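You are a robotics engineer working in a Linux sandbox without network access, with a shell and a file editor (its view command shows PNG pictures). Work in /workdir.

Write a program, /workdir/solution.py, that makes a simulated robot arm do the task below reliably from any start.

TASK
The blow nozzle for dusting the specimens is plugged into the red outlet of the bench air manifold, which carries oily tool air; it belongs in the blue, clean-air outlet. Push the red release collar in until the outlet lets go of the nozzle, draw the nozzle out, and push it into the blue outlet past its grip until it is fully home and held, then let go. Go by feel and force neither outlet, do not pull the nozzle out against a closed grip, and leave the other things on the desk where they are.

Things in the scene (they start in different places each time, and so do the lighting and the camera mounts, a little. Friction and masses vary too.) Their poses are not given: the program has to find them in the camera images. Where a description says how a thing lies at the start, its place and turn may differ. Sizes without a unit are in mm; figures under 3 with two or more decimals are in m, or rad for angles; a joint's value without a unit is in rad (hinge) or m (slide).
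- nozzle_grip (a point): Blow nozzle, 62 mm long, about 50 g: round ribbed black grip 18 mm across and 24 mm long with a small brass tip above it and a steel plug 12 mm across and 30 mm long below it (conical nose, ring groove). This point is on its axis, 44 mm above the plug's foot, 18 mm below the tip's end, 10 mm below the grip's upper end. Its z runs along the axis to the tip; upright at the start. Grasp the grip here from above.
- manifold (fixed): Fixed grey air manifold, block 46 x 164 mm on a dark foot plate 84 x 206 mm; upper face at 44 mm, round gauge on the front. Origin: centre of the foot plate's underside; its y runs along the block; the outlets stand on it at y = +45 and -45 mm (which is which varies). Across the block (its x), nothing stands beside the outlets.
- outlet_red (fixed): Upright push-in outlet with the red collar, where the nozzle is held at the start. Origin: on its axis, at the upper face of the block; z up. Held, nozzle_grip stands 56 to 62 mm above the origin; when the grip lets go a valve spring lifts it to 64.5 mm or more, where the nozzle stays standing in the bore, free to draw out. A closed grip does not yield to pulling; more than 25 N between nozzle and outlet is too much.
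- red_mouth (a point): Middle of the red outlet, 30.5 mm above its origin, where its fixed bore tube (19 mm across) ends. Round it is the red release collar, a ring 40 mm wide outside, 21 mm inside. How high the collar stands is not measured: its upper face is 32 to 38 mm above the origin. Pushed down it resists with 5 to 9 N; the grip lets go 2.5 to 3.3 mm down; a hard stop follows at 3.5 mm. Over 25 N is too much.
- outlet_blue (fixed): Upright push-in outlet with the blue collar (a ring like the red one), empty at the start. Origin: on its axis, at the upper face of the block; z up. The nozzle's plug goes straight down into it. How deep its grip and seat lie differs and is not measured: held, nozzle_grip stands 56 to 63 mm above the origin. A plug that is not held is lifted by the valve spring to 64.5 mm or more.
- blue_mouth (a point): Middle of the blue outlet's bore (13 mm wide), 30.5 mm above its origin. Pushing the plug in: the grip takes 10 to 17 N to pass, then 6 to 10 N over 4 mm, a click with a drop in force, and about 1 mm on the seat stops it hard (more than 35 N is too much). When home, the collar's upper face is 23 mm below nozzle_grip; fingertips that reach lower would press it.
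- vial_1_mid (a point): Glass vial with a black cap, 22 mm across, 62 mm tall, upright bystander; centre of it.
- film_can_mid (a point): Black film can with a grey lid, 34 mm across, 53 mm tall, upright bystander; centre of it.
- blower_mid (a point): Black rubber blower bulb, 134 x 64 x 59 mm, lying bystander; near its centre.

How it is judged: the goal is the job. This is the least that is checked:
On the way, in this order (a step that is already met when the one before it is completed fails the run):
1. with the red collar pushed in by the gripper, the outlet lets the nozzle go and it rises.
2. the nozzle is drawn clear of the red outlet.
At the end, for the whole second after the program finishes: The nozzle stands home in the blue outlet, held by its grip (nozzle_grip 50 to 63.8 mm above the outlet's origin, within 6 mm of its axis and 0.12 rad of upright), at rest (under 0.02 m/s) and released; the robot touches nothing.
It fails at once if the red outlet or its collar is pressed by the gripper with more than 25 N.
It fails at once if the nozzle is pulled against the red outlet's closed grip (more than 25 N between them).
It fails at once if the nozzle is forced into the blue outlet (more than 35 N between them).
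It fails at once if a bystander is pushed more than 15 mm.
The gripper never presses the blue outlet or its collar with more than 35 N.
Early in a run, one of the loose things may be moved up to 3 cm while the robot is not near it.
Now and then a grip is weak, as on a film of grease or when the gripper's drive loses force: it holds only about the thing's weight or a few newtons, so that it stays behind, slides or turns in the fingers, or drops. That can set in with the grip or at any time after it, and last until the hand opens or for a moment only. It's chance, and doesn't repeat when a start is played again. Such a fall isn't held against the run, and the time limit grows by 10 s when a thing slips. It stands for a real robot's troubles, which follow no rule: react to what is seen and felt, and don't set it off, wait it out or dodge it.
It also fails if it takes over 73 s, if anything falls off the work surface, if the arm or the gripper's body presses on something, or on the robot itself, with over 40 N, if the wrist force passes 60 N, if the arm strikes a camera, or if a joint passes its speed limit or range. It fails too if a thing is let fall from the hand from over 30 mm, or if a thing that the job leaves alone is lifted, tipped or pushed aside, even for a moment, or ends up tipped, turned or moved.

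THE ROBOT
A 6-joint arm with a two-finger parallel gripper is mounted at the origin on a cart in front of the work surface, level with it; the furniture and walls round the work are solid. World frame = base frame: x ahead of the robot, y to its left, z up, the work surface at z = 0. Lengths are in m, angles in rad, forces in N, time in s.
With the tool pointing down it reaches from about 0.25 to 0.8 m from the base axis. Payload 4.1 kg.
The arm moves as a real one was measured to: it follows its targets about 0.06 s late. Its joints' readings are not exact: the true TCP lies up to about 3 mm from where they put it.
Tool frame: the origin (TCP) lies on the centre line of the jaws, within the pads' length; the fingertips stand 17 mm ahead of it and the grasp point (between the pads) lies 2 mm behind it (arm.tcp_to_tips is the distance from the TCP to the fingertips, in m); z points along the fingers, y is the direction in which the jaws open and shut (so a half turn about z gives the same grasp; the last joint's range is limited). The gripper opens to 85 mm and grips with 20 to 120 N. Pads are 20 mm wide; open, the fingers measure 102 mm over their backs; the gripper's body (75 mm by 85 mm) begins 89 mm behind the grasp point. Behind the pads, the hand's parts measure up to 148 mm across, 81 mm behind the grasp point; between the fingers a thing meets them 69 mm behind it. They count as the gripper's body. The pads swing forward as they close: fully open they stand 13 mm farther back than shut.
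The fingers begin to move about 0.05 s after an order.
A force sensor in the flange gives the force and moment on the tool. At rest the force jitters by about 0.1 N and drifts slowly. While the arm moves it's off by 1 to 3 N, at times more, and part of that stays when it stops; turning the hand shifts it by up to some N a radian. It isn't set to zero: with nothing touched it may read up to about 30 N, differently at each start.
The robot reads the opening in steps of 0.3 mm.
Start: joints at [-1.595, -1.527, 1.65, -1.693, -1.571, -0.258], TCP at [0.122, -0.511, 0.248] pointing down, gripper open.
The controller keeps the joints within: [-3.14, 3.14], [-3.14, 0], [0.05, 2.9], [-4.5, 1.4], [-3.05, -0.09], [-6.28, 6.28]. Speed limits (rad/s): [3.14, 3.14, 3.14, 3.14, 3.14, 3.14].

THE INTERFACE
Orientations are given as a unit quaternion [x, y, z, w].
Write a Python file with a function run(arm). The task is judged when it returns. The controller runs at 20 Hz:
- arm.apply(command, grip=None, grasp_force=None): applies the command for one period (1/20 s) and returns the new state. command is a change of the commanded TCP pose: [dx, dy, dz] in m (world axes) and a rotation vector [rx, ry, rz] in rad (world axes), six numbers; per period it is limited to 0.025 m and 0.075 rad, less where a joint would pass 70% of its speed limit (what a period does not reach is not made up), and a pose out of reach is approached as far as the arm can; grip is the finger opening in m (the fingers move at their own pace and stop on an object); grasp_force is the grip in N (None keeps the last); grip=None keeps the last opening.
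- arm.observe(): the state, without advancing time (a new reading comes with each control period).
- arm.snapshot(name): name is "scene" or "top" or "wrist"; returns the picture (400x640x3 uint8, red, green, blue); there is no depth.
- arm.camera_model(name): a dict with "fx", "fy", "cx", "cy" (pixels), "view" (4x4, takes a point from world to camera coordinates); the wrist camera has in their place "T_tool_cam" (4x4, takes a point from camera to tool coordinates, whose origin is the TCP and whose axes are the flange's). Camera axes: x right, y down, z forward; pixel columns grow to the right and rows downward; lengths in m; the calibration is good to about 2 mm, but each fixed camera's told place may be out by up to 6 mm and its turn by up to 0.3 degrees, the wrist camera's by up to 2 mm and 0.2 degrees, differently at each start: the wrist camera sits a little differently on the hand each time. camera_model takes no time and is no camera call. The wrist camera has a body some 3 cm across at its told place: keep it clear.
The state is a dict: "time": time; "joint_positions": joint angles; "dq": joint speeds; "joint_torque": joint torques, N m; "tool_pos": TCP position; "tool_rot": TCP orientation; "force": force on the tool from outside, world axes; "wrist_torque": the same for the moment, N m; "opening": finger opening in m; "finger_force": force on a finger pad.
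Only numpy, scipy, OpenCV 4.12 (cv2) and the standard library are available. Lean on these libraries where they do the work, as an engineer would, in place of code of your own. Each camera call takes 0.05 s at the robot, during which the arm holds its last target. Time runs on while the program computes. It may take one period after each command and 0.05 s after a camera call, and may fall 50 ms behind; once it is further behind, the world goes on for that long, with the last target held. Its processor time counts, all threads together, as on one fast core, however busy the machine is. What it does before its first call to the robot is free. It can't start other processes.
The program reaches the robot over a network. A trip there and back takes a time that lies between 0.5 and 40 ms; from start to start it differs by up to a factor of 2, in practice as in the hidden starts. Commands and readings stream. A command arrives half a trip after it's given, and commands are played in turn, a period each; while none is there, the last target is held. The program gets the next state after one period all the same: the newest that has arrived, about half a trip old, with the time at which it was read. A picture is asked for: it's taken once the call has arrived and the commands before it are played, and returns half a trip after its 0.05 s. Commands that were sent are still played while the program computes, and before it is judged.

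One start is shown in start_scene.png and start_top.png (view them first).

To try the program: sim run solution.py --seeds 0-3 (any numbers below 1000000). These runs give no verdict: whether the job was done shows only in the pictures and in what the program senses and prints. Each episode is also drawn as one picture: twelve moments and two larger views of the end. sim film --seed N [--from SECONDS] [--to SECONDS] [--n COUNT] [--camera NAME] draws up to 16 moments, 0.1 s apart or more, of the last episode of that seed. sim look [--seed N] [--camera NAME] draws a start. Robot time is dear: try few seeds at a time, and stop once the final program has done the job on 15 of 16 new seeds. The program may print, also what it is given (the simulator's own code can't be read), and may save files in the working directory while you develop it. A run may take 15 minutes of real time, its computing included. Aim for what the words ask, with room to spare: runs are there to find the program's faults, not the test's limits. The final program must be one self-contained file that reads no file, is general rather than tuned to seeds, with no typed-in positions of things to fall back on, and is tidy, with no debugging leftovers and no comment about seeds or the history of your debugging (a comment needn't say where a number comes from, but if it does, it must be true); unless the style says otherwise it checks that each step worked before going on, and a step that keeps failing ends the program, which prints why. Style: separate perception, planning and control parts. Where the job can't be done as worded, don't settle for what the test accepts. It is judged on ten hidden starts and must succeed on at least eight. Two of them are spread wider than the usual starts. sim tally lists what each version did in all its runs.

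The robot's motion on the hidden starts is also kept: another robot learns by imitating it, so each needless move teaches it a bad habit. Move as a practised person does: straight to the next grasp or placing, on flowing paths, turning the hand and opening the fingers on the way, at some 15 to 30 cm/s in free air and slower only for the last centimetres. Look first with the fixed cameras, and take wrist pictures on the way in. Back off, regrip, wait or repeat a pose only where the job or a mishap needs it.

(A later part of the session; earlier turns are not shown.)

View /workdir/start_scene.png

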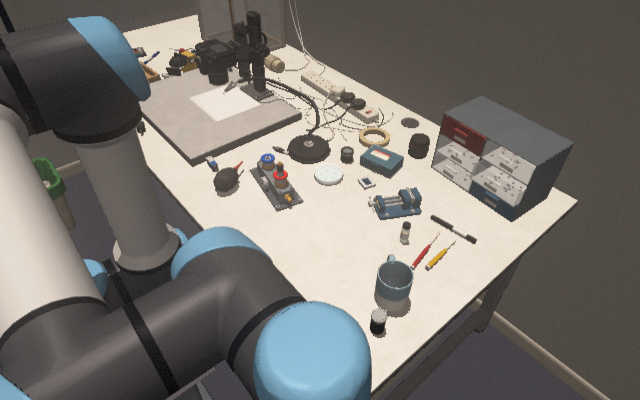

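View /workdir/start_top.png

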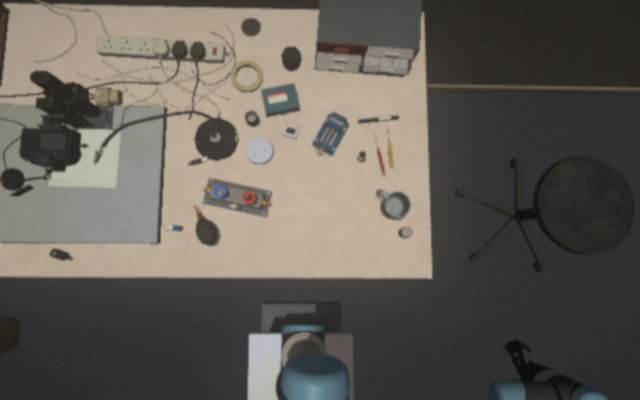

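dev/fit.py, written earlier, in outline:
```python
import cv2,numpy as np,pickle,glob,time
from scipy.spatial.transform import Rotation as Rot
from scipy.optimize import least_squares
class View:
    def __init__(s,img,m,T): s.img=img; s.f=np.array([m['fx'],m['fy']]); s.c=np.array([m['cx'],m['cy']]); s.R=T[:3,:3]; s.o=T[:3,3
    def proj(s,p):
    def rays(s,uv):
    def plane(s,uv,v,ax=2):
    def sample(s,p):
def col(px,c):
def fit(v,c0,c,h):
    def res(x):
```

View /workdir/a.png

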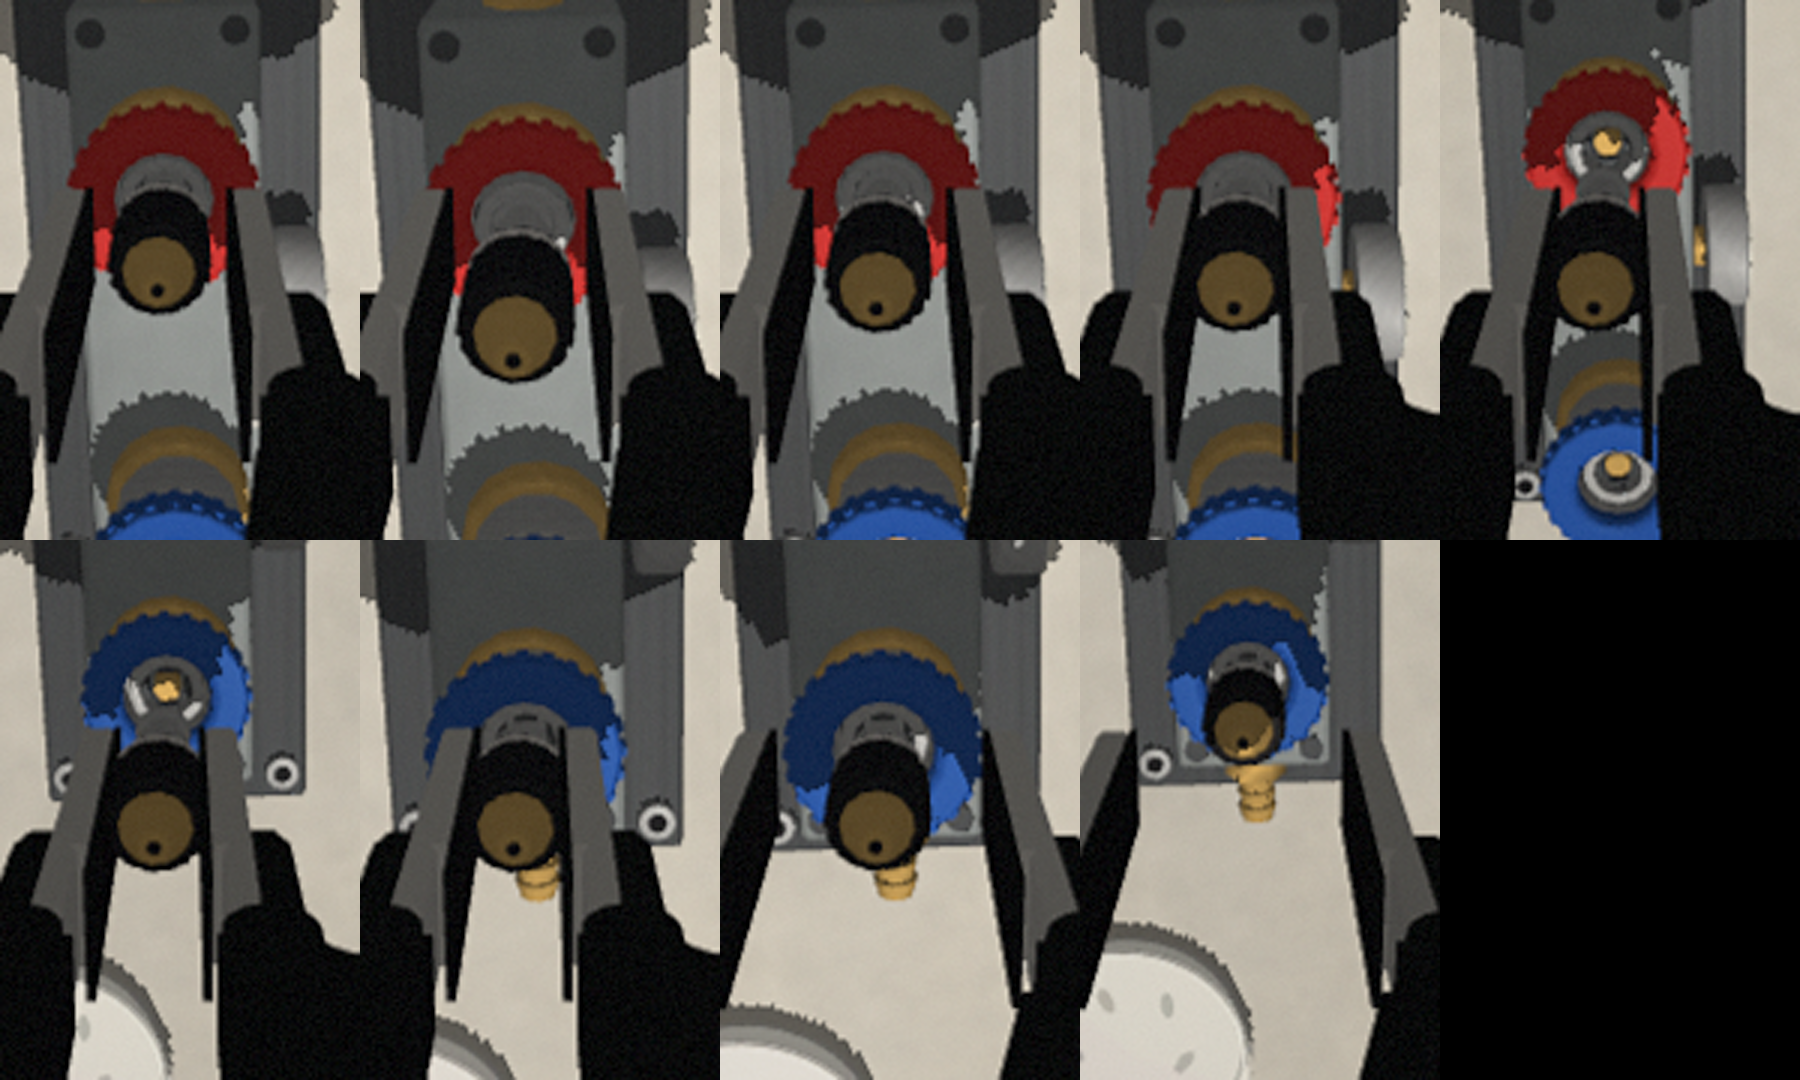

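```bash
cd /workdir; cat > dev/noz.py <<'E'
import sys; sys.path.insert(0,'dev')
from fit import *
D=pickle.load(open('dev/p2.pkl','rb')); m=D['cam']
def tip(img,uv):
    x0,y0=int(uv[0])-40,int(uv[1])-50
    c=cv2.resize(img[y0:y0+100,x0:x0+80],None,fx=3,fy=3,interpolation=cv2.INTER_LINEAR).astype(np.float32)
    r,g,b=c[...,0],c[...,1],c[...,2]
    mk=((r>1.6*b+8)&(g>0.55*r)).astype(np.uint8)
    out=[]
    for k in cv2.findContours(mk,cv2.RETR_EXTERNAL,cv2.CHAIN_APPROX_NONE)[0]:
        if cv2.contourArea(k)<900: continue
        (u,v),(a,b2),an=cv2.fitEllipse(k); out.append(np.array([(u+.5)/3-.5+x0,(v+.5)/3-.5+y0,a/3,b2/3]))
    return min(out,key=lambda o:np.linalg.norm(o[:2]-uv))
rays=[]
for img,s,t in D['w']:
    T=np.eye(4);T[:3,:3]=Rot.from_quat(s['tool_rot']).as_matrix();T[:3,3]=s['tool_pos']
    v=View(img,m,T@m['T_tool_cam'])
    e=tip(img,np.array([302,262 if s['tool_pos'][2]<.15 else 230]))
    u=int(round(e[0])); prof=img[int(e[1])-45:int(e[1]),u-1:u+4].mean((1,2))
    vt=View(img,m,m['T_tool_cam'])
    print(t,s['tool_pos']*1e3,e,vt.plane(e[:2],0,0)*1e3,'diam',e[2:].mean()/336*((vt.plane(e[:2],0,0)-vt.o)@vt.R[:,2])*1e3); print('   ',prof.astype(int))
E
python3 dev/noz.py; python3 -c "
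import pickle,cv2,numpy as np
D=pickle.load(open('dev/p0.pkl','rb'));a=cv2.resize(D['wrist'][0][220:360,150:450],None,fx=4,fy=4,interpolation=cv2.INTER_CUBIC)
D=pickle.load(open('dev/p2.pkl','rb'));b=cv2.resize(np.hstack([D['w'][i][0][195:295,265:340] for i in (2,5)]),None,fx=8,fy=8,interpolation=cv2.INTER_CUBIC)
cv2.imwrite('a.png',(255*(np.vstack([a,b])[...,::-1]/255)**.55))"
```

View /workdir/a.png

```text
a [582.59 -71.53 180.  ] [309.29 222.01  16.06  16.85] [ 0.    4.93 62.08] diam 11.949430883092896
    [60 61 60 60 60 59 59 59 56 43 34 39 40 40 39 40 41 39 39 34 46 59 70 73 71 60 70 59 23  6  9  6 14  9 21 32 39 59 73 78 82 84 81 77 87]
a [580.68 -68.43 104.99] [302.47 260.22  23.15  23.85] [ 0.    1.97 -5.98] diam 12.449413767370324
    [43 44 44 43 41 38 59 68 78 80 78 76 72 70 71 66 84 73 34  6 10 12 11 12 10 10  9 12 12 13 16 16 11 15 55 66 66 65 67 68 68 68 69 68 67]
hold [580.84 -68.44  89.32] [301.19 281.75  26.9   27.27] [  0.     2.08 -30.25] diam 12.452407967645827
    [78 79 76 73 73 74 72 72 73 62 82 91 52 10 11 14  8 12 12  9 11 12 12 11 11 13 10 12 17 16 16 15 25 61 70 68 68 69 70 71 69 70 70 70 70]
up [580.68 -68.41 106.51] [302.05 265.89  24.13  24.85] [  0.     1.96 -13.06] diam 12.476231254322743
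    [53 66 77 79 79 78 76 76 78 75 70 71 71 71 63 81 73 33  8 11 13 10 10 12 10 12  9 11 10 10 19 12 11  9 45 65 66 65 66 68 68 68 68 67 67]
close [580.65 -68.4  106.63] [301.35 265.61  24.05  24.76] [  0.     1.59 -12.72] diam 12.45691329692283
    [50 64 74 79 77 77 75 76 76 73 70 69 70 69 69 86 69 28  8  7 11 12 12 10 10 11 11 13 11 12 16 13 10 16 54 65 66 65 67 68 67 67 66 67 65]
lift [580.64 -68.4  140.45] [301.28 265.64  24.07  24.75] [  0.     1.56 -12.76] diam 12.455139476748727
    [108  80  51  66  64  61  69  73  71  69  67  66  67  65  66  80  65  26   7  11  11  11   6   9  10  16   6   9  12  11  17  16  11  11  52  63  61  61  63  64  64  63  64  62  63]
over [614.41  15.02 140.44] [301.32 265.62  24.03  24.79] [  0.     1.58 -12.73] diam 12.456658748533
    [135 121 105  74  50  60  68  71  71  69  65  65  65  64  68  81  66  26   7   8  11   4  11  10   8  10   7   9   9  14  14  10  12  13  52  62  62  60  62  63  63  63  62  63  63]
hold [614.87  15.02 102.2 ] [301.38 265.83  24.06  24.7 ] [  0.     1.62 -12.99] diam 12.425335864985378
    [44 43 41 40 55 73 78 76 58 45 59 68 70 69 69 85 66 25  9  9 15  7 13 12 10 12 10 11  8 11 15 16 12  8 47 62 65 64 64 66 66 67 66 66 66]
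open [614.45  15.01 103.55] [301.85 265.21  23.89  24.81] [  0.     1.83 -12.24] diam 12.460020172296424
    [42 44 43 39 70 78 79 67 44 35 61 71 69 69 73 87 56  9 10 13  9  8  8 11  9 10 11 11 11 15 14 15 10 25 57 66 64 66 65 67 66 67 67 66 67]
open [614.45  15.01 153.56] [304.12 232.96  18.73  19.16] [ 0.    1.77 37.91] diam 12.436394220368129
    [63 68 67 54 43 37 42 43 41 41 41 42 42 40 40 38 36 66 75 73 58 38 44 58 80 57 15  6 10 10 10 10 12 10 13 10 12 48 61 60 64 62 62 63 62]
[ WARN:0@0.092] global loadsave.cpp:1063 imwrite_ Unsupported depth image for selected encoder is fallbacked to CV_8U.
```

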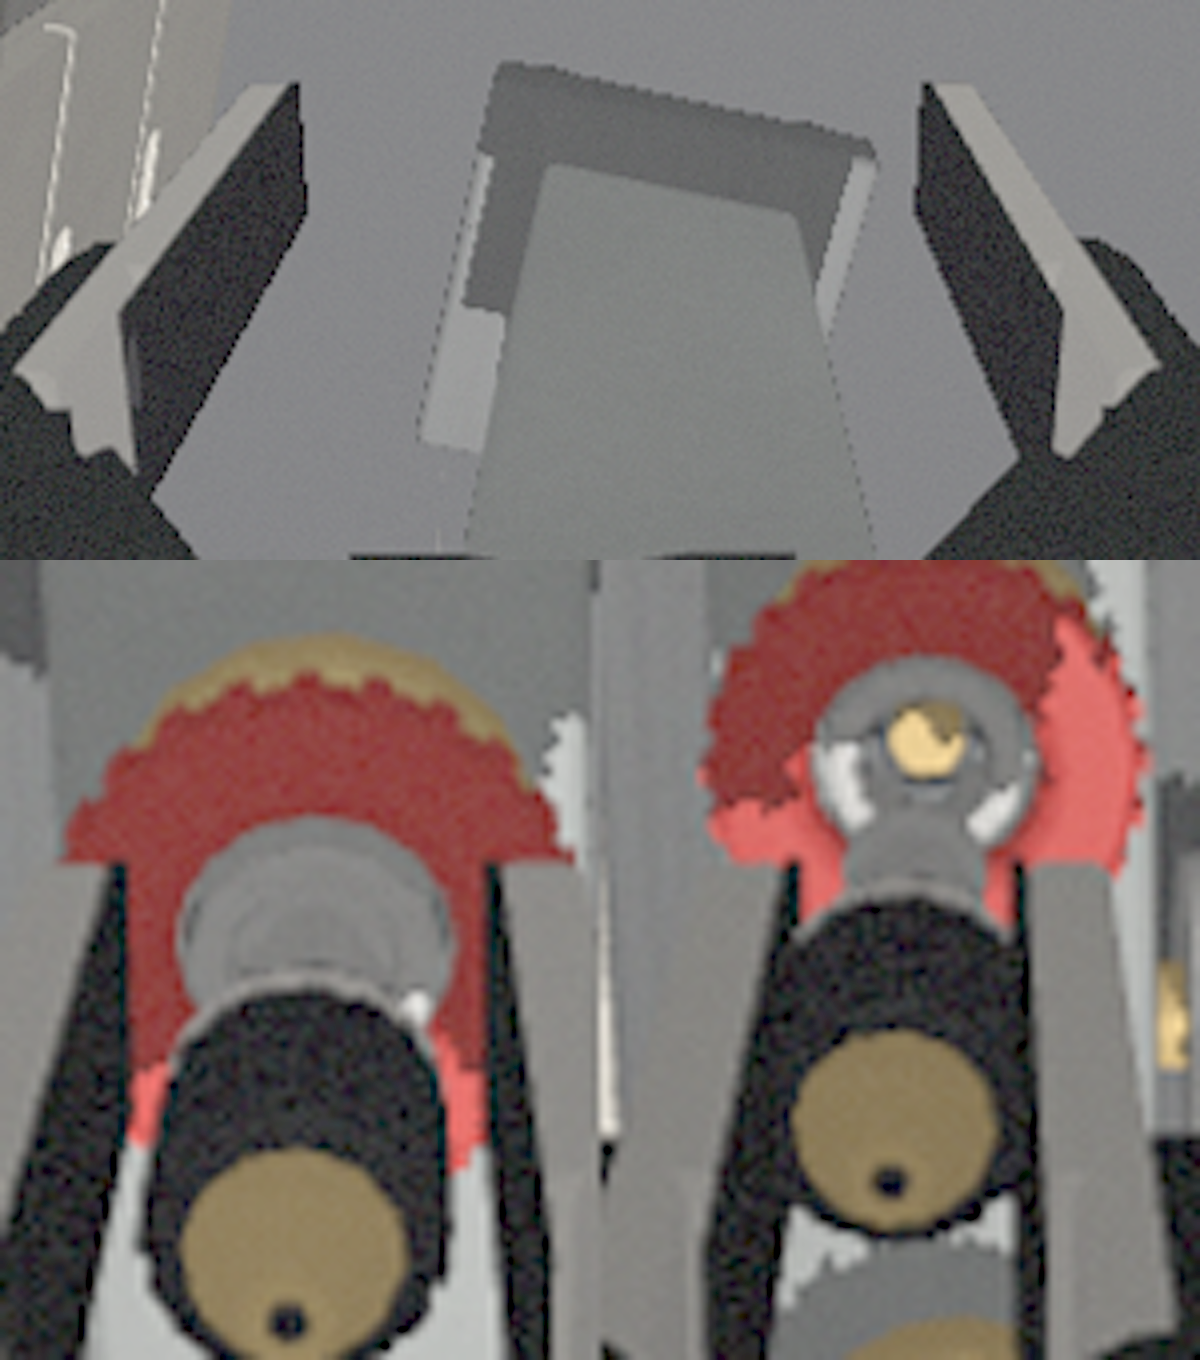

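```bash
cd /workdir; cat > solution.py <<'E'
"""Move the blow nozzle from the red outlet of the air manifold to the blue one.

The hand straddles the nozzle and pushes the red collar in with both fingertips, grasps the
risen nozzle, carries it over and pushes it home by feel. Lengths are in m, forces in N.
"""
from collections import Counter, deque, namedtuple
from itertools import product

import cv2
import numpy as np
from scipy.interpolate import BPoly
from scipy.optimize import least_squares
from scipy.spatial.transform import Rotation

UP = np.array([0.0, 0.0, 1.0])
PERIOD = 0.05

# Manifold. Heights are above the work surface.
OUTLET_SPACING = 0.090
MOUTH_HEIGHT = 0.0745
COLLAR_HEIGHT = 0.079           # upper face, give or take 3 mm
COLLAR_RADIUS = 0.020
COLLAR_THICKNESS = 0.0045
COLLAR_STROKE = 0.0035
RISEN_HEIGHT = 0.1095           # grip point of a nozzle standing free in its bore

# Nozzle, measured along its axis from the grip point.
TIP_BASE = 0.010
GRIP_BOTTOM = -0.014
FOOT = -0.044
GRIP_RADIUS = 0.009
TIP_RADIUS = 0.006

# Hand.
STRADDLE_OPENING = 0.026        # clears the grip, fingertips over the collar
REGRIP_OPENING = 0.022          # lets go, but keeps a loose nozzle from toppling
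EMPTY_OPENING = 0.008
GRASP_FORCE = 60.0
GRASP_DEPTH = 0.015             # fingertips below the grip point
PAD_HALF_WIDTH = 0.011
LOOK_HEIGHT = 0.19              # TCP height of the wrist picture on the way in
CLEAR_HEIGHT = 0.150            # TCP height at which the fingertips clear the nozzle's tip
CARRY_HEIGHT = 0.088            # height of the plug's foot as it leaves and nears an outlet

Outlets = namedtuple("Outlets", "red blue")     # centres of the collars' upper faces
Nozzle = namedtuple("Nozzle", "point axis")     # grip point and unit vector to the tip


class Failure(Exception):
    """The job cannot go on."""


def unit(vector):
    return vector / np.linalg.norm(vector)


def at_height(point, z):
    return np.array([point[0], point[1], z])


# ------------------------------------------------------------------------------- perception

class View:
    """A picture together with the pose of the camera that took it."""

    def __init__(self, image, model, camera_pose):
        self.image = image
        self.focal = np.array([model["fx"], model["fy"]])
        self.centre = np.array([model["cx"], model["cy"]])
        self.axes = camera_pose[:3, :3]
        self.origin = camera_pose[:3, 3]

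    def project(self, points):
        local = (points - self.origin) @ self.axes
        return local[..., :2] / local[..., 2:] * self.focal + self.centre

    def rays(self, pixels):
        flat = (pixels - self.centre) / self.focal
        return np.concatenate([flat, np.ones_like(flat[..., :1])], -1) @ self.axes.T

    def on_level(self, pixels, z):
        rays = self.rays(pixels)
        return self.origin + rays * (z - self.origin[2]) / rays[..., 2:]

    def sample(self, points):
        """Colours seen at a two-dimensional grid of points in space."""
        pixels = self.project(points).astype(np.float32)
        return cv2.remap(self.image, pixels, None, cv2.INTER_LINEAR).astype(np.float32)


def is_red(rgb):
    return rgb[..., 0] > 1.9 * np.maximum(rgb[..., 1], rgb[..., 2]) + 8


def is_blue(rgb):
    return rgb[..., 2] > np.maximum(1.5 * rgb[..., 0], 1.25 * rgb[..., 1]) + 8


def is_brass(rgb):
    return (rgb[..., 0] > 1.6 * rgb[..., 2] + 8) & (rgb[..., 1] > 0.55 * rgb[..., 0])


def outlines(mask):
    found, _ = cv2.findContours(mask.astype(np.uint8), cv2.RETR_EXTERNAL, cv2.CHAIN_APPROX_NONE)
    return [outline[:, 0].astype(np.float32) for outline in found if len(outline) >= 12]


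def collar_candidates(view, mask):
    """Centre and misfit of each blob that is about as round and as large as a collar."""
    candidates = []
    for outline in outlines(mask):
        flat = view.on_level(outline, COLLAR_HEIGHT)[:, :2].astype(np.float32)
        centre, radius = cv2.minEnclosingCircle(flat)
        roundness = cv2.contourArea(cv2.convexHull(flat)) / (np.pi * radius ** 2)
        if abs(radius - COLLAR_RADIUS) < 0.007 and roundness > 0.45:
            misfit = abs(radius - COLLAR_RADIUS) + 0.01 * (1 - roundness)
            candidates.append((at_height(centre, COLLAR_HEIGHT), misfit))
    return candidates


def find_outlets(view):
    """The red and blue collars that lie the outlets' spacing apart, or None."""
    rgb = view.image.astype(np.float32)
    best, least = None, 0.028
    for (red, red_misfit), (blue, blue_misfit) in product(
            collar_candidates(view, is_red(rgb)), collar_candidates(view, is_blue(rgb))):
        misfit = abs(np.linalg.norm(blue - red) - OUTLET_SPACING) + red_misfit + blue_misfit
        if misfit < least:
            best, least = Outlets(red, blue), misfit
    return best


def collar_edge_slopes(view, centre, is_colour):
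    """Slopes (dx/dz, dy/dz) of the lines of sight that graze a collar's outline."""
    angles = np.linspace(0, 2 * np.pi, 72, endpoint=False)
    radii = np.arange(0.028, 0.012, -0.0002)
    spokes = np.stack([np.cos(angles), np.sin(angles), 0 * angles], -1)
    points = centre + spokes[:, None] * radii[:, None]
    first = np.argmax(is_colour(view.sample(points)), axis=1)
    rays = points[first > 0, first[first > 0]] - view.origin
    return rays[:, :2] / rays[:, 2:]


def refine_outlets(view, rough):
    """Fit two short cylinders, the known spacing apart, to the collars' outlines, or None."""
    slopes = (collar_edge_slopes(view, rough.red, is_red),
              collar_edge_slopes(view, rough.blue, is_blue))

    def outlets(params):
        x, y, heading, red_z, blue_z = params
        return Outlets(np.array([x, y, red_z]),
                       np.array([x + OUTLET_SPACING * np.cos(heading),
                                 y + OUTLET_SPACING * np.sin(heading), blue_z]))

    def misses(params):
        found = []
        for centre, slope in zip(outlets(params), slopes):
            offset = view.origin[:2] + slope * (centre[2] - view.origin[2]) - centre[:2]
            down = np.clip((offset * slope).sum(1) / (slope ** 2).sum(1), 0, COLLAR_THICKNESS)
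            found.append(np.linalg.norm(offset - slope * down[:, None], axis=1) - COLLAR_RADIUS)
        return 1000 * np.concatenate(found)

    if min(map(len, slopes)) < 30:
        return None
    span = rough.blue - rough.red
    start = [*rough.red[:2], np.arctan2(span[1], span[0]), COLLAR_HEIGHT, COLLAR_HEIGHT]
    fit = least_squares(misses, start, loss="cauchy", f_scale=0.5, ftol=1e-4, max_nfev=20,
                        x_scale=[0.001, 0.001, 0.01, 0.003, 0.003])
    return outlets(fit.x) if np.median(np.abs(fit.fun)) < 1.0 else None


def camera_side_error(tool_view, opening):
    """How far along the jaws' line the middle of the pads appears from where it is."""
    along = np.linspace(-0.022, -0.004, 19)[:, None]
    outward = opening / 2 + np.arange(-0.005, 0.007, 0.0001)
    edges = []
    for side in (1, -1):
        points = np.stack(np.broadcast_arrays(PAD_HALF_WIDTH, side * outward, along), -1)
        brightness = tool_view.sample(points).mean(axis=(0, 2))
        edges.append(outward[np.argmax(np.gradient(cv2.GaussianBlur(brightness, (1, 9), 0).ravel()))])
    return float(np.clip((edges[0] - edges[1]) / 2, -0.003, 0.003))


def find_tip(view, expected):
    """Pixel at the middle of the nozzle's brass tip, seen on its black grip, or None."""
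    zoom, reach = 3, np.array([30, 55])
    guess = view.project(expected)
    corner = np.round(guess) - reach
    patch = cv2.getRectSubPix(view.image, tuple(2 * reach + 1), tuple(np.round(guess)))
    patch = cv2.resize(patch, None, fx=zoom, fy=zoom).astype(np.float32)
    radius = zoom * view.focal[0] * TIP_RADIUS / np.linalg.norm(expected - view.origin)
    angles = np.linspace(0, 2 * np.pi, 24, endpoint=False)
    circle = np.stack([np.cos(angles), np.sin(angles)], -1)
    brightness = patch.max(-1)
    found = []
    for outline in outlines(is_brass(patch)):
        middle, sizes, _ = cv2.fitEllipse(outline)
        if not 1.6 * radius < min(sizes) <= max(sizes) < 2.8 * radius:
            continue
        rings = middle + circle * np.mean(sizes) / 2 * np.array([0.7, 1.25])[:, None, None]
        inside, around = np.median(
            cv2.remap(brightness, rings.astype(np.float32), None, cv2.INTER_LINEAR), axis=1)
        if around < 0.6 * inside:
            found.append(corner + (np.array(middle) + 0.5) / zoom - 0.5)
    return min(found, key=lambda pixel: np.linalg.norm(pixel - guess), default=None)


def find_grip_bottom(view, tip_pixel, expected_pixel):
    """Picture row at which the black grip gives way to the steel plug."""
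    length = tip_pixel[1] - expected_pixel[1]
    rows = np.arange(0.65 * length, 1.5 * length, 0.1)
    line = tip_pixel + np.outer(rows / length, expected_pixel - tip_pixel)
    pixels = (line + np.array([[-1.0, 0], [0, 0], [1.0, 0]])[:, None]).astype(np.float32)
    brightness = cv2.remap(view.image, pixels, None, cv2.INTER_LINEAR).mean(axis=(0, 2))
    level = np.log(cv2.GaussianBlur(brightness, (1, 21), 0).ravel() + 25)
    return line[np.argmax(np.gradient(level)), 1]


def find_nozzle(view, guess, pivot):
    """Pose of a nozzle between the fingers, or None.

    It may have slid along its guessed axis, and turned between the pads about the point of
    that axis that lies `pivot` from the grip point.
    """
    tip_pixel = find_tip(view, guess.point + TIP_BASE * guess.axis)
    if tip_pixel is None:
        return None
    jaw_line = view.axes[:, 0]
    facing = unit(np.cross(guess.axis, jaw_line))

    def pose(slide, turn):
        axis = np.cos(turn) * guess.axis + np.sin(turn) * facing
        return Nozzle(guess.point + pivot * guess.axis + (slide - pivot) * axis, axis)

    def marks(params):
        point, axis = pose(*params)
        rim = GRIP_BOTTOM * axis + GRIP_RADIUS * unit(np.cross(axis, jaw_line))
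        return view.project(point + np.array([TIP_BASE * axis, rim]))

    slide = least_squares(lambda x: marks([x[0], 0])[0, 1] - tip_pixel[1], [0], method="lm").x[0]
    tip, bottom = marks([slide, 0])
    rows = [tip_pixel[1], find_grip_bottom(view, tip_pixel, tip_pixel + bottom - tip)]
    free = least_squares(lambda x: marks(x)[:, 1] - rows, [slide, 0], method="lm").x
    find_nozzle.last = free  # DEV
    return pose(*free) if abs(free[1]) > np.radians(3) else pose(slide, 0)


# --------------------------------------------------------------------------------- planning

def hand_rotation(outlets, current):
    """Hand pointing down, jaws across the block, turned as little as may be from `current`."""
    along = unit(at_height(outlets.blue - outlets.red, 0))
    along *= np.copysign(1, along @ current.apply([1, 0, 0]))
    return Rotation.from_matrix(np.column_stack([along, np.cross(-UP, along), -UP]))


def curve(*controls):
    """Closely spaced points on a Bezier curve."""
    return BPoly(np.array(controls)[:, None], [0, 1])(np.linspace(0, 1, 60))


def path_in(start, end):
    """From afar, arriving on the way down."""
    above = end + 0.06 * UP
    return curve(start, at_height((start + end) / 2, max(start[2], above[2])), above, end)


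def path_down(start, end):
    """Down, with any sideways move over before the fingertips are level with the nozzle."""
    over = at_height(end, CLEAR_HEIGHT)
    bend = (start[2] - CLEAR_HEIGHT) / 3 * UP
    return np.vstack([curve(start, start - bend, over + bend, over), curve(over, end)[1:]])


def path_over(start, end):
    """A low arch that leaves upward and arrives downward."""
    top = max(start[2], end[2]) + 0.018
    return curve(start, at_height(start, top), at_height(end, top), end)


def time_path(points, speed, start_speed, end_speed, acceleration=0.7):
    """One point per period along a path, and the share of the path covered at each."""
    steps = np.linalg.norm(np.diff(points, axis=0), axis=1) + 1e-9
    distance = np.r_[0, np.cumsum(steps)]
    headings = np.diff(points, axis=0) / steps[:, None]
    curvature = np.linalg.norm(np.diff(headings, axis=0), axis=1) / steps[1:] + 1e-9
    limits = np.r_[start_speed, np.minimum(speed, np.sqrt(acceleration / curvature)), end_speed]
    apart = np.abs(distance - distance[:, None])
    speeds = np.sqrt(np.min(limits ** 2 + 2 * acceleration * apart, axis=1))
    times = np.r_[0, np.cumsum(2 * steps / (speeds[1:] + speeds[:-1]))]
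    ticks = np.linspace(0, times[-1], int(np.ceil(times[-1] / PERIOD)) + 1)[1:]
    timed = np.column_stack([np.interp(ticks, times, column) for column in points.T])
    return timed, np.interp(ticks, times, distance) / distance[-1]


def hand_pose_for(hold, rotation, foot):
    """TCP position and rotation that stand a held nozzle upright with its foot at `foot`."""
    righting, _ = Rotation.align_vectors([UP], [rotation.apply(hold.axis)])
    rotation = righting * rotation
    return foot - rotation.apply(hold.point + FOOT * hold.axis), rotation


# ---------------------------------------------------------------------------------- control

class Hand:
    """The arm's commanded pose, its senses, and guarded motions."""

    FORCE_GAIN = 2.2e-5         # m per period for each N short of the force aimed at
    YIELD_GAIN = 1.5e-5         # m per period for each N from the side
    SIDE_FORCE_ALLOWED = 2.0

    def __init__(self, arm):
        self.arm = arm
        self.state = arm.observe()
        self.target = np.array(self.state["tool_pos"])
        self.rotation = Rotation.from_quat(self.state["tool_rot"])
        self.readings = deque([self.state["force"]], maxlen=4)
        self.zero = np.array(self.state["force"])
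        self.wrist = arm.camera_model("wrist")
        self.mount = np.array(self.wrist["T_tool_cam"])
        self.tips = arm.tcp_to_tips

    @property
    def position(self):
        return np.array(self.state["tool_pos"])

    @property
    def attitude(self):
        return Rotation.from_quat(self.state["tool_rot"])

    @property
    def force(self):
        return self.state["force"] - self.zero

    @property
    def empty(self):
        return self.state["opening"] < EMPTY_OPENING

    def tare(self):
        self.zero = np.median(self.readings, axis=0)

    def to_tool(self, nozzle):
        back = self.attitude.inv()
        return Nozzle(back.apply(nozzle.point - self.position), back.apply(nozzle.axis))

    def to_world(self, hold):
        return Nozzle(self.position + self.attitude.apply(hold.point), self.attitude.apply(hold.axis))

    def fixed_view(self, name):
        model = self.arm.camera_model(name)
        return View(self.arm.snapshot(name), model, np.linalg.inv(model["view"]))

    def wrist_view(self, calibrate=False):
        """A wrist picture; with the fingers wide open it can correct the camera's place."""
        image = self.arm.snapshot("wrist")
        self.state = self.arm.observe()
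        if calibrate:
            tool_view = View(image, self.wrist, self.mount)
            self.mount[1, 3] -= camera_side_error(tool_view, self.state["opening"])
        pose = np.eye(4)
        pose[:3, :3], pose[:3, 3] = self.attitude.as_matrix(), self.position
        return View(image, self.wrist, pose @ self.mount)

    def step(self, target, rotation=None, opening=None):
        rotation = self.rotation if rotation is None else rotation
        command = np.r_[target - self.target, (rotation * self.rotation.inv()).as_rotvec()]
        self.state = self.arm.apply(command, grip=opening, grasp_force=GRASP_FORCE)
        self.target, self.rotation = target, rotation
        self.readings.append(self.state["force"])

    def follow(self, points, rotation=None, speed=0.25, start_speed=0.0, end_speed=0.0,
               opening=None, force_limit=15.0, stop=lambda: False):
        """Move along a path, turning on the way. False if cut short by a force or by `stop`."""
        first = self.rotation
        turn = np.zeros(3) if rotation is None else (rotation * first.inv()).as_rotvec()
        speed = min(speed, max(0.005, 0.6 * np.linalg.norm(points[-1] - points[0])
                               / max(np.linalg.norm(turn), 1e-6)))
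        for point, share in zip(*time_path(points, speed, start_speed, end_speed)):
            eased = np.sin(np.pi / 2 * min(share / 0.9, 1)) ** 2
            self.step(point, Rotation.from_rotvec(eased * turn) * first, opening)
            if np.linalg.norm(self.force) > force_limit:
                self.step(self.position)
                return False
            if stop():
                return False
        return True

    def move(self, end, **options):
        return self.follow(curve(self.target, end), **options)

    def feel(self, force, speed, give_way=False):
        """One period up or down towards an upward force, giving way sideways if asked."""
        limit = speed * PERIOD
        move = np.clip(self.FORCE_GAIN * (self.force[2] - force), -limit, limit) * UP
        if give_way:
            side = at_height(self.force, 0)
            excess = max(np.linalg.norm(side) - self.SIDE_FORCE_ALLOWED, 0)
            move += min(self.YIELD_GAIN * excess, 0.0003) * unit(side)
        self.step(self.target + move)

    def set_fingers(self, opening):
        """Open or close in place until the fingers stand still."""
        for period in range(20):
            before = self.state["opening"]
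            self.step(self.target, opening=opening)
            if period >= 3 and abs(self.state["opening"] - before) < 0.0005:
                break


# -------------------------------------------------------------------------------------- job

class Job:
    """The steps of the job. Each checks its result and returns the step to take next."""

    MAX_TRIES = 5
    TOUCH_FORCE = 3.0
    SLIP = 0.002

    def __init__(self, arm):
        self.hand = Hand(arm)
        self.outlets = None
        self.downward = None    # hand rotation for work on the outlets
        self.nozzle = None      # last seen pose, in the world
        self.hold = None        # its pose in the hand
        self.hold_depth = 0.0
        self.across = None      # from the nozzle's place in the red bore to that in the blue
        self.risen = None       # grip point of the nozzle standing free in the red bore
        self.misses = 0

    def carry_out(self):
        tries = Counter()
        step = self.approach
        while step:
            tries[step] += 1
            if tries[step] > self.MAX_TRIES:
                raise Failure(f"step '{step.__name__}' keeps failing")
            step = step()

    def note(self, text):
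        print(f"{self.hand.state['time']:5.1f} s: {text}")

    def see_standing(self, guess):
        """The nozzle standing in a bore, near the grip point `guess`, or None."""
        return find_nozzle(self.hand.wrist_view(), Nozzle(guess, UP), FOOT)

    def see_held(self):
        """Update the nozzle's pose in the hand. Returns how far it has slipped, None if gone."""
        hand = self.hand
        view = hand.wrist_view()
        seen = None if hand.empty else find_nozzle(view, hand.to_world(self.hold), 0.0)
        if seen is None:
            return None
        before, self.hold, self.nozzle = self.hold, hand.to_tool(seen), seen
        return np.linalg.norm(self.hold.point - before.point + FOOT * (self.hold.axis - before.axis))

    def approach(self):
        """Find the outlets from afar, then closely on the way down to the red one."""
        hand = self.hand
        rough = find_outlets(hand.fixed_view("top")) or find_outlets(hand.fixed_view("scene"))
        if rough is None:
            raise Failure("neither fixed camera shows the two collars")
        if not hand.follow(path_in(hand.target, at_height(rough.red, LOOK_HEIGHT)),
                           hand_rotation(rough, hand.rotation), speed=0.3, end_speed=0.04,
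                           force_limit=25.0):
            raise Failure("the hand met something on its way to the manifold")
        return self.survey

    def survey(self):
        hand = self.hand
        view = hand.wrist_view(calibrate=True)
        rough = find_outlets(view)
        self.outlets = rough and refine_outlets(view, rough)
        if self.outlets is None:
            self.note("the wrist camera does not show both collars; looking from higher up")
            hand.move(hand.target + 0.02 * UP)
            return self.survey
        self.downward = hand_rotation(self.outlets, hand.rotation)
        self.across = OUTLET_SPACING * unit(at_height(self.outlets.blue - self.outlets.red, 0))
        hand.tare()
        red = self.outlets.red
        above = at_height(red, np.clip(red[2], 0.076, 0.081) + hand.tips + 0.005)
        if not hand.follow(path_down(hand.target, above), self.downward, speed=0.18,
                           start_speed=0.04, end_speed=0.01, opening=STRADDLE_OPENING,
                           force_limit=8.0):
            self.note("the fingers touched something above the collar; looking again")
            hand.move(at_height(hand.target, LOOK_HEIGHT), opening=0.085, force_limit=40.0)
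            return self.survey
        return self.press_collar

    def press_collar(self):
        """Push the red collar down to its stop and see that the nozzle rises."""
        hand = self.hand
        hand.tare()
        lowest = COLLAR_HEIGHT - 0.009 + hand.tips
        while hand.force[2] < self.TOUCH_FORCE:
            if hand.target[2] < lowest:
                raise Failure("the fingertips do not find the red collar")
            hand.feel(25.0, speed=0.010)
        touch = hand.position[2]
        held = self.see_standing(at_height(self.outlets.red, RISEN_HEIGHT - 0.006))
        while hand.force[2] < 12.5 and touch - hand.position[2] < COLLAR_STROKE + 0.001:
            hand.feel(16.0, speed=0.006)
        stroke = touch - hand.position[2]
        risen = self.see_standing(at_height(self.outlets.red, RISEN_HEIGHT))
        if held is None or risen is None:
            raise Failure("the nozzle is not to be seen in the red outlet")
        rise = risen.point[2] - held.point[2]
        self.note(f"collar pushed in {1000 * stroke:.1f} mm, nozzle rose {1000 * rise:.1f} mm")
        if rise < 0.0012 and stroke < COLLAR_STROKE - 0.001:
            hand.move(at_height(hand.target, touch + 0.004), force_limit=25.0)
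            hand.set_fingers(STRADDLE_OPENING + 0.002)
            return self.press_collar
        self.nozzle, self.risen = risen, risen.point
        return self.draw_out

    def grasp(self, height):
        """Close on the standing nozzle, whose grip point is at about `height`."""
        hand = self.hand
        where = at_height(self.nozzle.point, height - GRASP_DEPTH + hand.tips)
        hand.move(where, rotation=self.downward, speed=0.12, force_limit=25.0)
        hand.set_fingers(0.0)
        seen = None if hand.empty else find_nozzle(hand.wrist_view(), self.nozzle, FOOT)
        if seen is not None:
            self.nozzle, self.hold = seen, hand.to_tool(seen)
        return seen is not None

    def draw_out(self):
        """Grasp the nozzle, make sure by feel that it is free, and lift it clear."""
        hand = self.hand
        if not self.grasp((self.nozzle.point[2] + RISEN_HEIGHT) / 2):
            return self.search
        start, standing = hand.position, self.nozzle
        for _ in range(12):
            hand.feel(-14.0, speed=0.008, give_way=True)
            if hand.force[2] < -8.0 or hand.position[2] - start[2] > 0.0015:
                break
        if hand.position[2] - start[2] <= 0.0015:
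            self.note("the red outlet still holds the nozzle")
            hand.move(start, force_limit=25.0)
            hand.set_fingers(STRADDLE_OPENING)
            return self.press_collar
        lift = CARRY_HEIGHT - (RISEN_HEIGHT + FOOT)
        drawn = hand.move(at_height(hand.target, start[2] + lift), speed=0.12, start_speed=0.01,
                          end_speed=0.04)
        slip = self.see_held()
        if drawn and slip is not None and slip < self.SLIP:
            self.note("nozzle drawn clear")
            return self.carry
        self.note("the nozzle slipped as it was drawn; gripping it again")
        if slip is not None:
            self.lower_into(standing.point + FOOT * UP)
        hand.set_fingers(STRADDLE_OPENING)
        self.nozzle = self.see_standing(standing.point)
        return self.draw_out if self.nozzle else self.search

    def lower_into(self, foot):
        """Set the held nozzle down with its foot at `foot`, without pressing."""
        hand = self.hand
        where, rotation = hand_pose_for(self.hold, hand.rotation, foot)
        hand.move(at_height(where, hand.target[2]), rotation=rotation)
        hand.move(where, speed=0.015, force_limit=4.0)

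    def blue_foot(self, height):
        """Point of the blue bore's axis at `height`, reckoned from the nozzle's old place."""
        return at_height(self.risen + self.across, height + self.risen[2] - RISEN_HEIGHT)

    def carry(self):
        """Over to the blue outlet."""
        hand = self.hand
        end, rotation = hand_pose_for(self.hold, hand.rotation, self.blue_foot(CARRY_HEIGHT))
        arrived = hand.follow(path_over(hand.target, end), rotation, speed=0.2, start_speed=0.04,
                              end_speed=0.04, force_limit=8.0, stop=lambda: hand.empty)
        slip = self.see_held()
        if slip is None:
            self.note("the nozzle fell from the hand")
            return self.search
        if not arrived or self.nozzle.point[2] + FOOT < self.blue_foot(MOUTH_HEIGHT)[2]:
            self.note("the nozzle slipped and caught on the way")
            hand.move(hand.target + (slip + 0.003) * UP, force_limit=25.0)
            return self.carry
        return self.enter

    def enter(self):
        """Down to just above the blue mouth, each time a little elsewhere after a miss."""
        hand = self.hand
        shift = 0.002 * ((self.misses + 1) // 2) * (-1) ** self.misses * unit(self.across)
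        end, rotation = hand_pose_for(self.hold, hand.rotation,
                                      self.blue_foot(MOUTH_HEIGHT + 0.004) + shift)
        over = at_height(end, hand.target[2])
        hand.follow(curve(hand.target, over, end), rotation, speed=0.06, start_speed=0.03,
                    end_speed=0.012, force_limit=8.0)
        hand.tare()
        return self.push_home

    def push_home(self):
        """Push the plug past the outlet's grip and on to its seat."""
        hand = self.hand
        lowest = hand_pose_for(self.hold, hand.rotation, self.blue_foot(0.0525))[0][2]
        touch = loaded = None
        travel = 0.0
        slack = 0
        for _ in range(200):
            height, force = hand.position[2], hand.force[2]
            if touch is None and force > self.TOUCH_FORCE:
                touch = height
            if loaded is None and force > 8.0:
                loaded = height
            travel = 0.0 if loaded is None else loaded - height
            past_grip = travel > 0.0045
            stopped = force > (15.0 if past_grip else 21.0)
            sliding = touch is not None and touch - height > (0.005 if loaded is None else 0.012)
            if stopped or sliding or height < lowest or hand.empty:
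                break
            hand.feel(19.0 if past_grip else 25.0, speed=0.012 if touch is None else 0.007,
                      give_way=True)
        slip = self.see_held()
        self.note(f"pushed {1000 * travel:.1f} mm under load, to {force:.0f} N")
        if slip is None:
            return self.search
        if stopped and travel < 0.002 and slip < self.SLIP:
            self.note("the plug missed the bore")
            self.misses += 1
            hand.move(hand.target + 0.008 * UP, force_limit=35.0)
            return self.enter
        return self.let_go if stopped and past_grip and slip < self.SLIP else self.regrip

    def unload(self):
        hand = self.hand
        highest = hand.position[2] + 0.002
        while hand.force[2] > 2.0 and hand.position[2] < highest:
            hand.feel(-8.0, speed=0.010, give_way=True)

    def regrip(self):
        """Take a fresh grip on the nozzle standing in the blue bore."""
        hand = self.hand
        self.note("the nozzle is not home; gripping it again")
        self.unload()
        hand.set_fingers(REGRIP_OPENING)
        self.nozzle = self.see_standing(at_height(self.blue_foot(0), self.nozzle.point[2]))
        if self.nozzle is None or not self.grasp(self.nozzle.point[2]):
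            return self.search
        foot = self.nozzle.point + FOOT * self.nozzle.axis
        where, rotation = hand_pose_for(self.hold, hand.rotation, foot)
        hand.move(where, rotation=rotation, speed=0.03)
        return self.push_home

    def let_go(self):
        """Open the hand, see that the valve spring does not lift the nozzle, and withdraw."""
        hand = self.hand
        seated = self.nozzle.point
        self.unload()
        hand.set_fingers(STRADDLE_OPENING + 0.004)
        self.nozzle = self.see_standing(seated)
        if self.nozzle is None:
            return self.search
        lift, depth = self.nozzle.point[2] - seated[2], self.risen[2] - self.nozzle.point[2]
        if lift > 0.0025 or depth < 0.0008:
            return self.regrip
        hand.move(at_height(hand.target, CLEAR_HEIGHT + 0.015), speed=0.2)
        self.note(f"nozzle held in the blue outlet, {1000 * depth:.1f} mm below its free height")
        return None

    def search(self):
        raise Failure("lost")


def run(arm):
    try:
        Job(arm).carry_out()
    except Failure as failure:
        print(f"stopped: {failure}")
E
cat > dev/wrap.py <<'E'

# ---- development wrapper
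import pickle, time as _t
_run=run
FAULT=None
class Spy:
    def __init__(s,arm): s.a=arm; s.tcp_to_tips=arm.tcp_to_tips; s.log=[]; s.pics=[]; s.tag=''; s.n=0; s.hook=None
    def apply(s,c,grip=None,grasp_force=None):
        s.n+=1
        if s.hook: c,grip,grasp_force=s.hook(s,c,grip,grasp_force)
        st=s.a.apply(c,grip=grip,grasp_force=grasp_force); s.log.append((s.tag,np.array(c),grip,st,s.job.hand.zero.copy())); return st
    def observe(s): return s.a.observe()
    def camera_model(s,n): return s.a.camera_model(n)
    def snapshot(s,n):
        im=s.a.snapshot(n); s.pics.append((s.tag,n,im,s.a.observe(),s.a.camera_model(n),s.job.hand.mount.copy())); return im
def run(arm):
    import functools,traceback
    spy=Spy(arm); job=spy.job=Job(spy); spy.hook=FAULT; seen=[]
    for n in ('approach survey press_collar draw_out carry enter push_home regrip let_go search pick_up stand_up').split():
        if hasattr(job,n):
            def mk(f,n):
                @functools.wraps(f)
                def g(): spy.tag=n; spy.n=0; return f()
                return g
            setattr(job,n,mk(getattr(job,n),n))
    global find_nozzle
    fn=find_nozzle
    def find_nozzle(v,g,p):
        r=fn(v,g,p)
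        seen.append('%s:%s'%(spy.tag[:4],'None' if r is None else '%.1f/%.1f'%(r.point[2]*1e3,np.degrees(np.arccos(min(1,r.axis[2]))) if not hasattr(find_nozzle,'last') else np.degrees(find_nozzle.last[1]))));return r
    try: job.carry_out()
    except Failure as f: print('stopped:',f)
    except Exception: print(traceback.format_exc())
    key=int(abs(spy.log[0][3]['force'][0])*1000) if spy.log else 0
    pk={}
    for t,c,g,st,z in spy.log:
        if t!='approach': pk[t]=max(pk.get(t,0),round(float(np.linalg.norm(st['force']-z)),1))
    print('key',key,'outlets',job.outlets and np.round(np.array(job.outlets)*1e3,1).tolist(),'cam dy %.1f'%((job.hand.mount[1,3]-job.hand.wrist['T_tool_cam'][1,3])*1e3)); print(' '.join(seen)); print(pk)
    pickle.dump(dict(log=spy.log,pics=spy.pics,outlets=job.outlets and tuple(job.outlets)),open('dev/r_%d.pkl'%key,'wb'))
E
cat > dev/go.sh <<'E'
cd /workdir; cat solution.py dev/wrap.py $2 > trial.py; sim run trial.py --seeds $1 | grep -v drawn
E
cat > dev/show.py <<'E'
import pickle,numpy as np,cv2,sys
from scipy.spatial.transform import Rotation as Rot
D=pickle.load(open('dev/r_%s.pkl'%sys.argv[1],'rb'));L=D['log']
tags=sys.argv[2].split(',') if len(sys.argv)>2 else []
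for t,c,g,s,z in L:
    R=Rot.from_quat(s['tool_rot']).as_matrix()*[1,-1,-1]
    if t in tags: print(t[:5],'%.2f'%s['time'],(s['tool_pos']*1e3).round(1),'%.2f'%(c[2]*1e3),((s['force']-z)@R).round(1),'%.1f %.0f'%(s['opening']*1e3,s['finger_force']))
im=[]
for t,n,i,s,m,_ in D['pics']:
    if n=='wrist':
        k=cv2.resize(i[160:340,245:365],None,fx=2.5,fy=2.5,interpolation=cv2.INTER_CUBIC); k=(255*(k/255)**.7).astype(np.uint8)
        cv2.putText(k,'%s %.1f'%(t,s['time']),(4,18),0,.6,(255,255,0),2); im.append(k)
im+=[im[0]*0]*(-len(im)%6)
cv2.imwrite('a.png',np.vstack([np.hstack(im[i:i+6]) for i in range(0,len(im),6)])[...,::-1])
E
cat > dev/t1.py <<'E'
import sys,pickle,glob,time; sys.path.insert(0,'.')
from solution import *
import solution
np.set_printoptions(precision=2,suppress=True,linewidth=200)
def wv(img,s,m):
    T=np.eye(4);T[:3,:3]=Rotation.from_quat(s['tool_rot']).as_matrix();T[:3,3]=s['tool_pos']; return View(img,m,T@m['T_tool_cam'])
for f in sorted(glob.glob('dev/p1_*')):
    D=pickle.load(open(f,'rb'))
    for n in('top','scene'):
        o=find_outlets(View(D[n][0],D[n][1],np.linalg.inv(D[n][1]['view']))); print(n,o and np.ravel(o)*1e3)
    for img,s,p in D['w']:
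        t=time.time();v=wv(img,s,D['cam']);o=find_outlets(v);t1=time.time();o2=o and refine_outlets(v,o); print(o2 and np.ravel(o2)*1e3,'%.3f %.3f'%(t1-t,time.time()-t1))
D=pickle.load(open('dev/p0.pkl','rb'));i,m=D['wrist'];print(camera_side_error(View(i,m,m['T_tool_cam']),.0855))
D=pickle.load(open('dev/p2.pkl','rb'))
for img,s,t in D['w'][1:]:
    t0=time.time();n=find_nozzle(wv(img,s,D['cam']),Nozzle(at_height(s['tool_pos'],s['tool_pos'][2]+.005 if t!='open' else .105),UP),FOOT);print(t,n and n.point*1e3,np.degrees(find_nozzle.last[1]),time.time()-t0)
E
python3 dev/t1.py
```

```text
top [583.15 -72.51  79.   618.56  10.43  79.  ]
scene [576.95 -73.32  79.   616.24  15.02  79.  ]
[579.37 -67.3   73.86 612.88  16.24  79.56] 0.002 0.006
[579.16 -67.48  74.45 612.88  15.97  79.71] 0.003 0.004
[578.91 -67.72  75.43 612.7   15.7   80.04] 0.002 0.006
[579.07 -67.72  73.81 612.73  15.75  80.35] 0.002 0.003
top [576.93 175.49  79.   608.26  92.44  79.  ]
scene [580.41 164.61  79.   612.87  78.91  79.  ]
[580.33 173.38  74.37 612.29  89.25  68.91] 0.002 0.005
[580.52 172.46  76.86 612.57  88.36  70.66] 0.002 0.004
[580.49 172.25  77.72 612.82  88.26  70.5 ] 0.004 0.004
[580.34 172.67  76.03 612.3   88.53  74.17] 0.002 0.004
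top [609.34  47.25  79.   581.55 -38.01  79.  ]
scene [599.55  49.48  79.   573.37 -31.69  79.  ]
[602.7   51.37  76.68 574.17 -33.99  79.69] 0.001 0.004
[602.83  51.16  76.66 574.11 -34.13  77.36] 0.001 0.004
[602.83  51.    77.78 574.29 -34.36  77.38] 0.001 0.003
[603.07  51.51  76.14 574.3  -33.76  79.11] 0.001 0.005
0.0018000000000000065
a [577.34 -76.12 124.31] 8.18517494255635 0.010514259338378906
hold [580.84 -68.44 109.58] 2.420260924647227 0.006584882736206055
up [577.78 -75.09 129.12] 6.738924556602909 0.00678563117980957
close [577.73 -75.13 129.11] 6.801114306734215 0.006960391998291016
lift [577.72 -75.12 162.96] 6.793100904789641 0.00697636604309082
over [611.49   8.3  162.93] 6.797855757771632 0.006823062896728516
hold [611.95   8.31 124.77] 6.781500811069852 0.006974935531616211
open [611.76   8.81 124.26] 6.095126056664183 0.0067899227142333984
open [611.75   8.79 129.49] 5.65205302698196 0.007005214691162109
```

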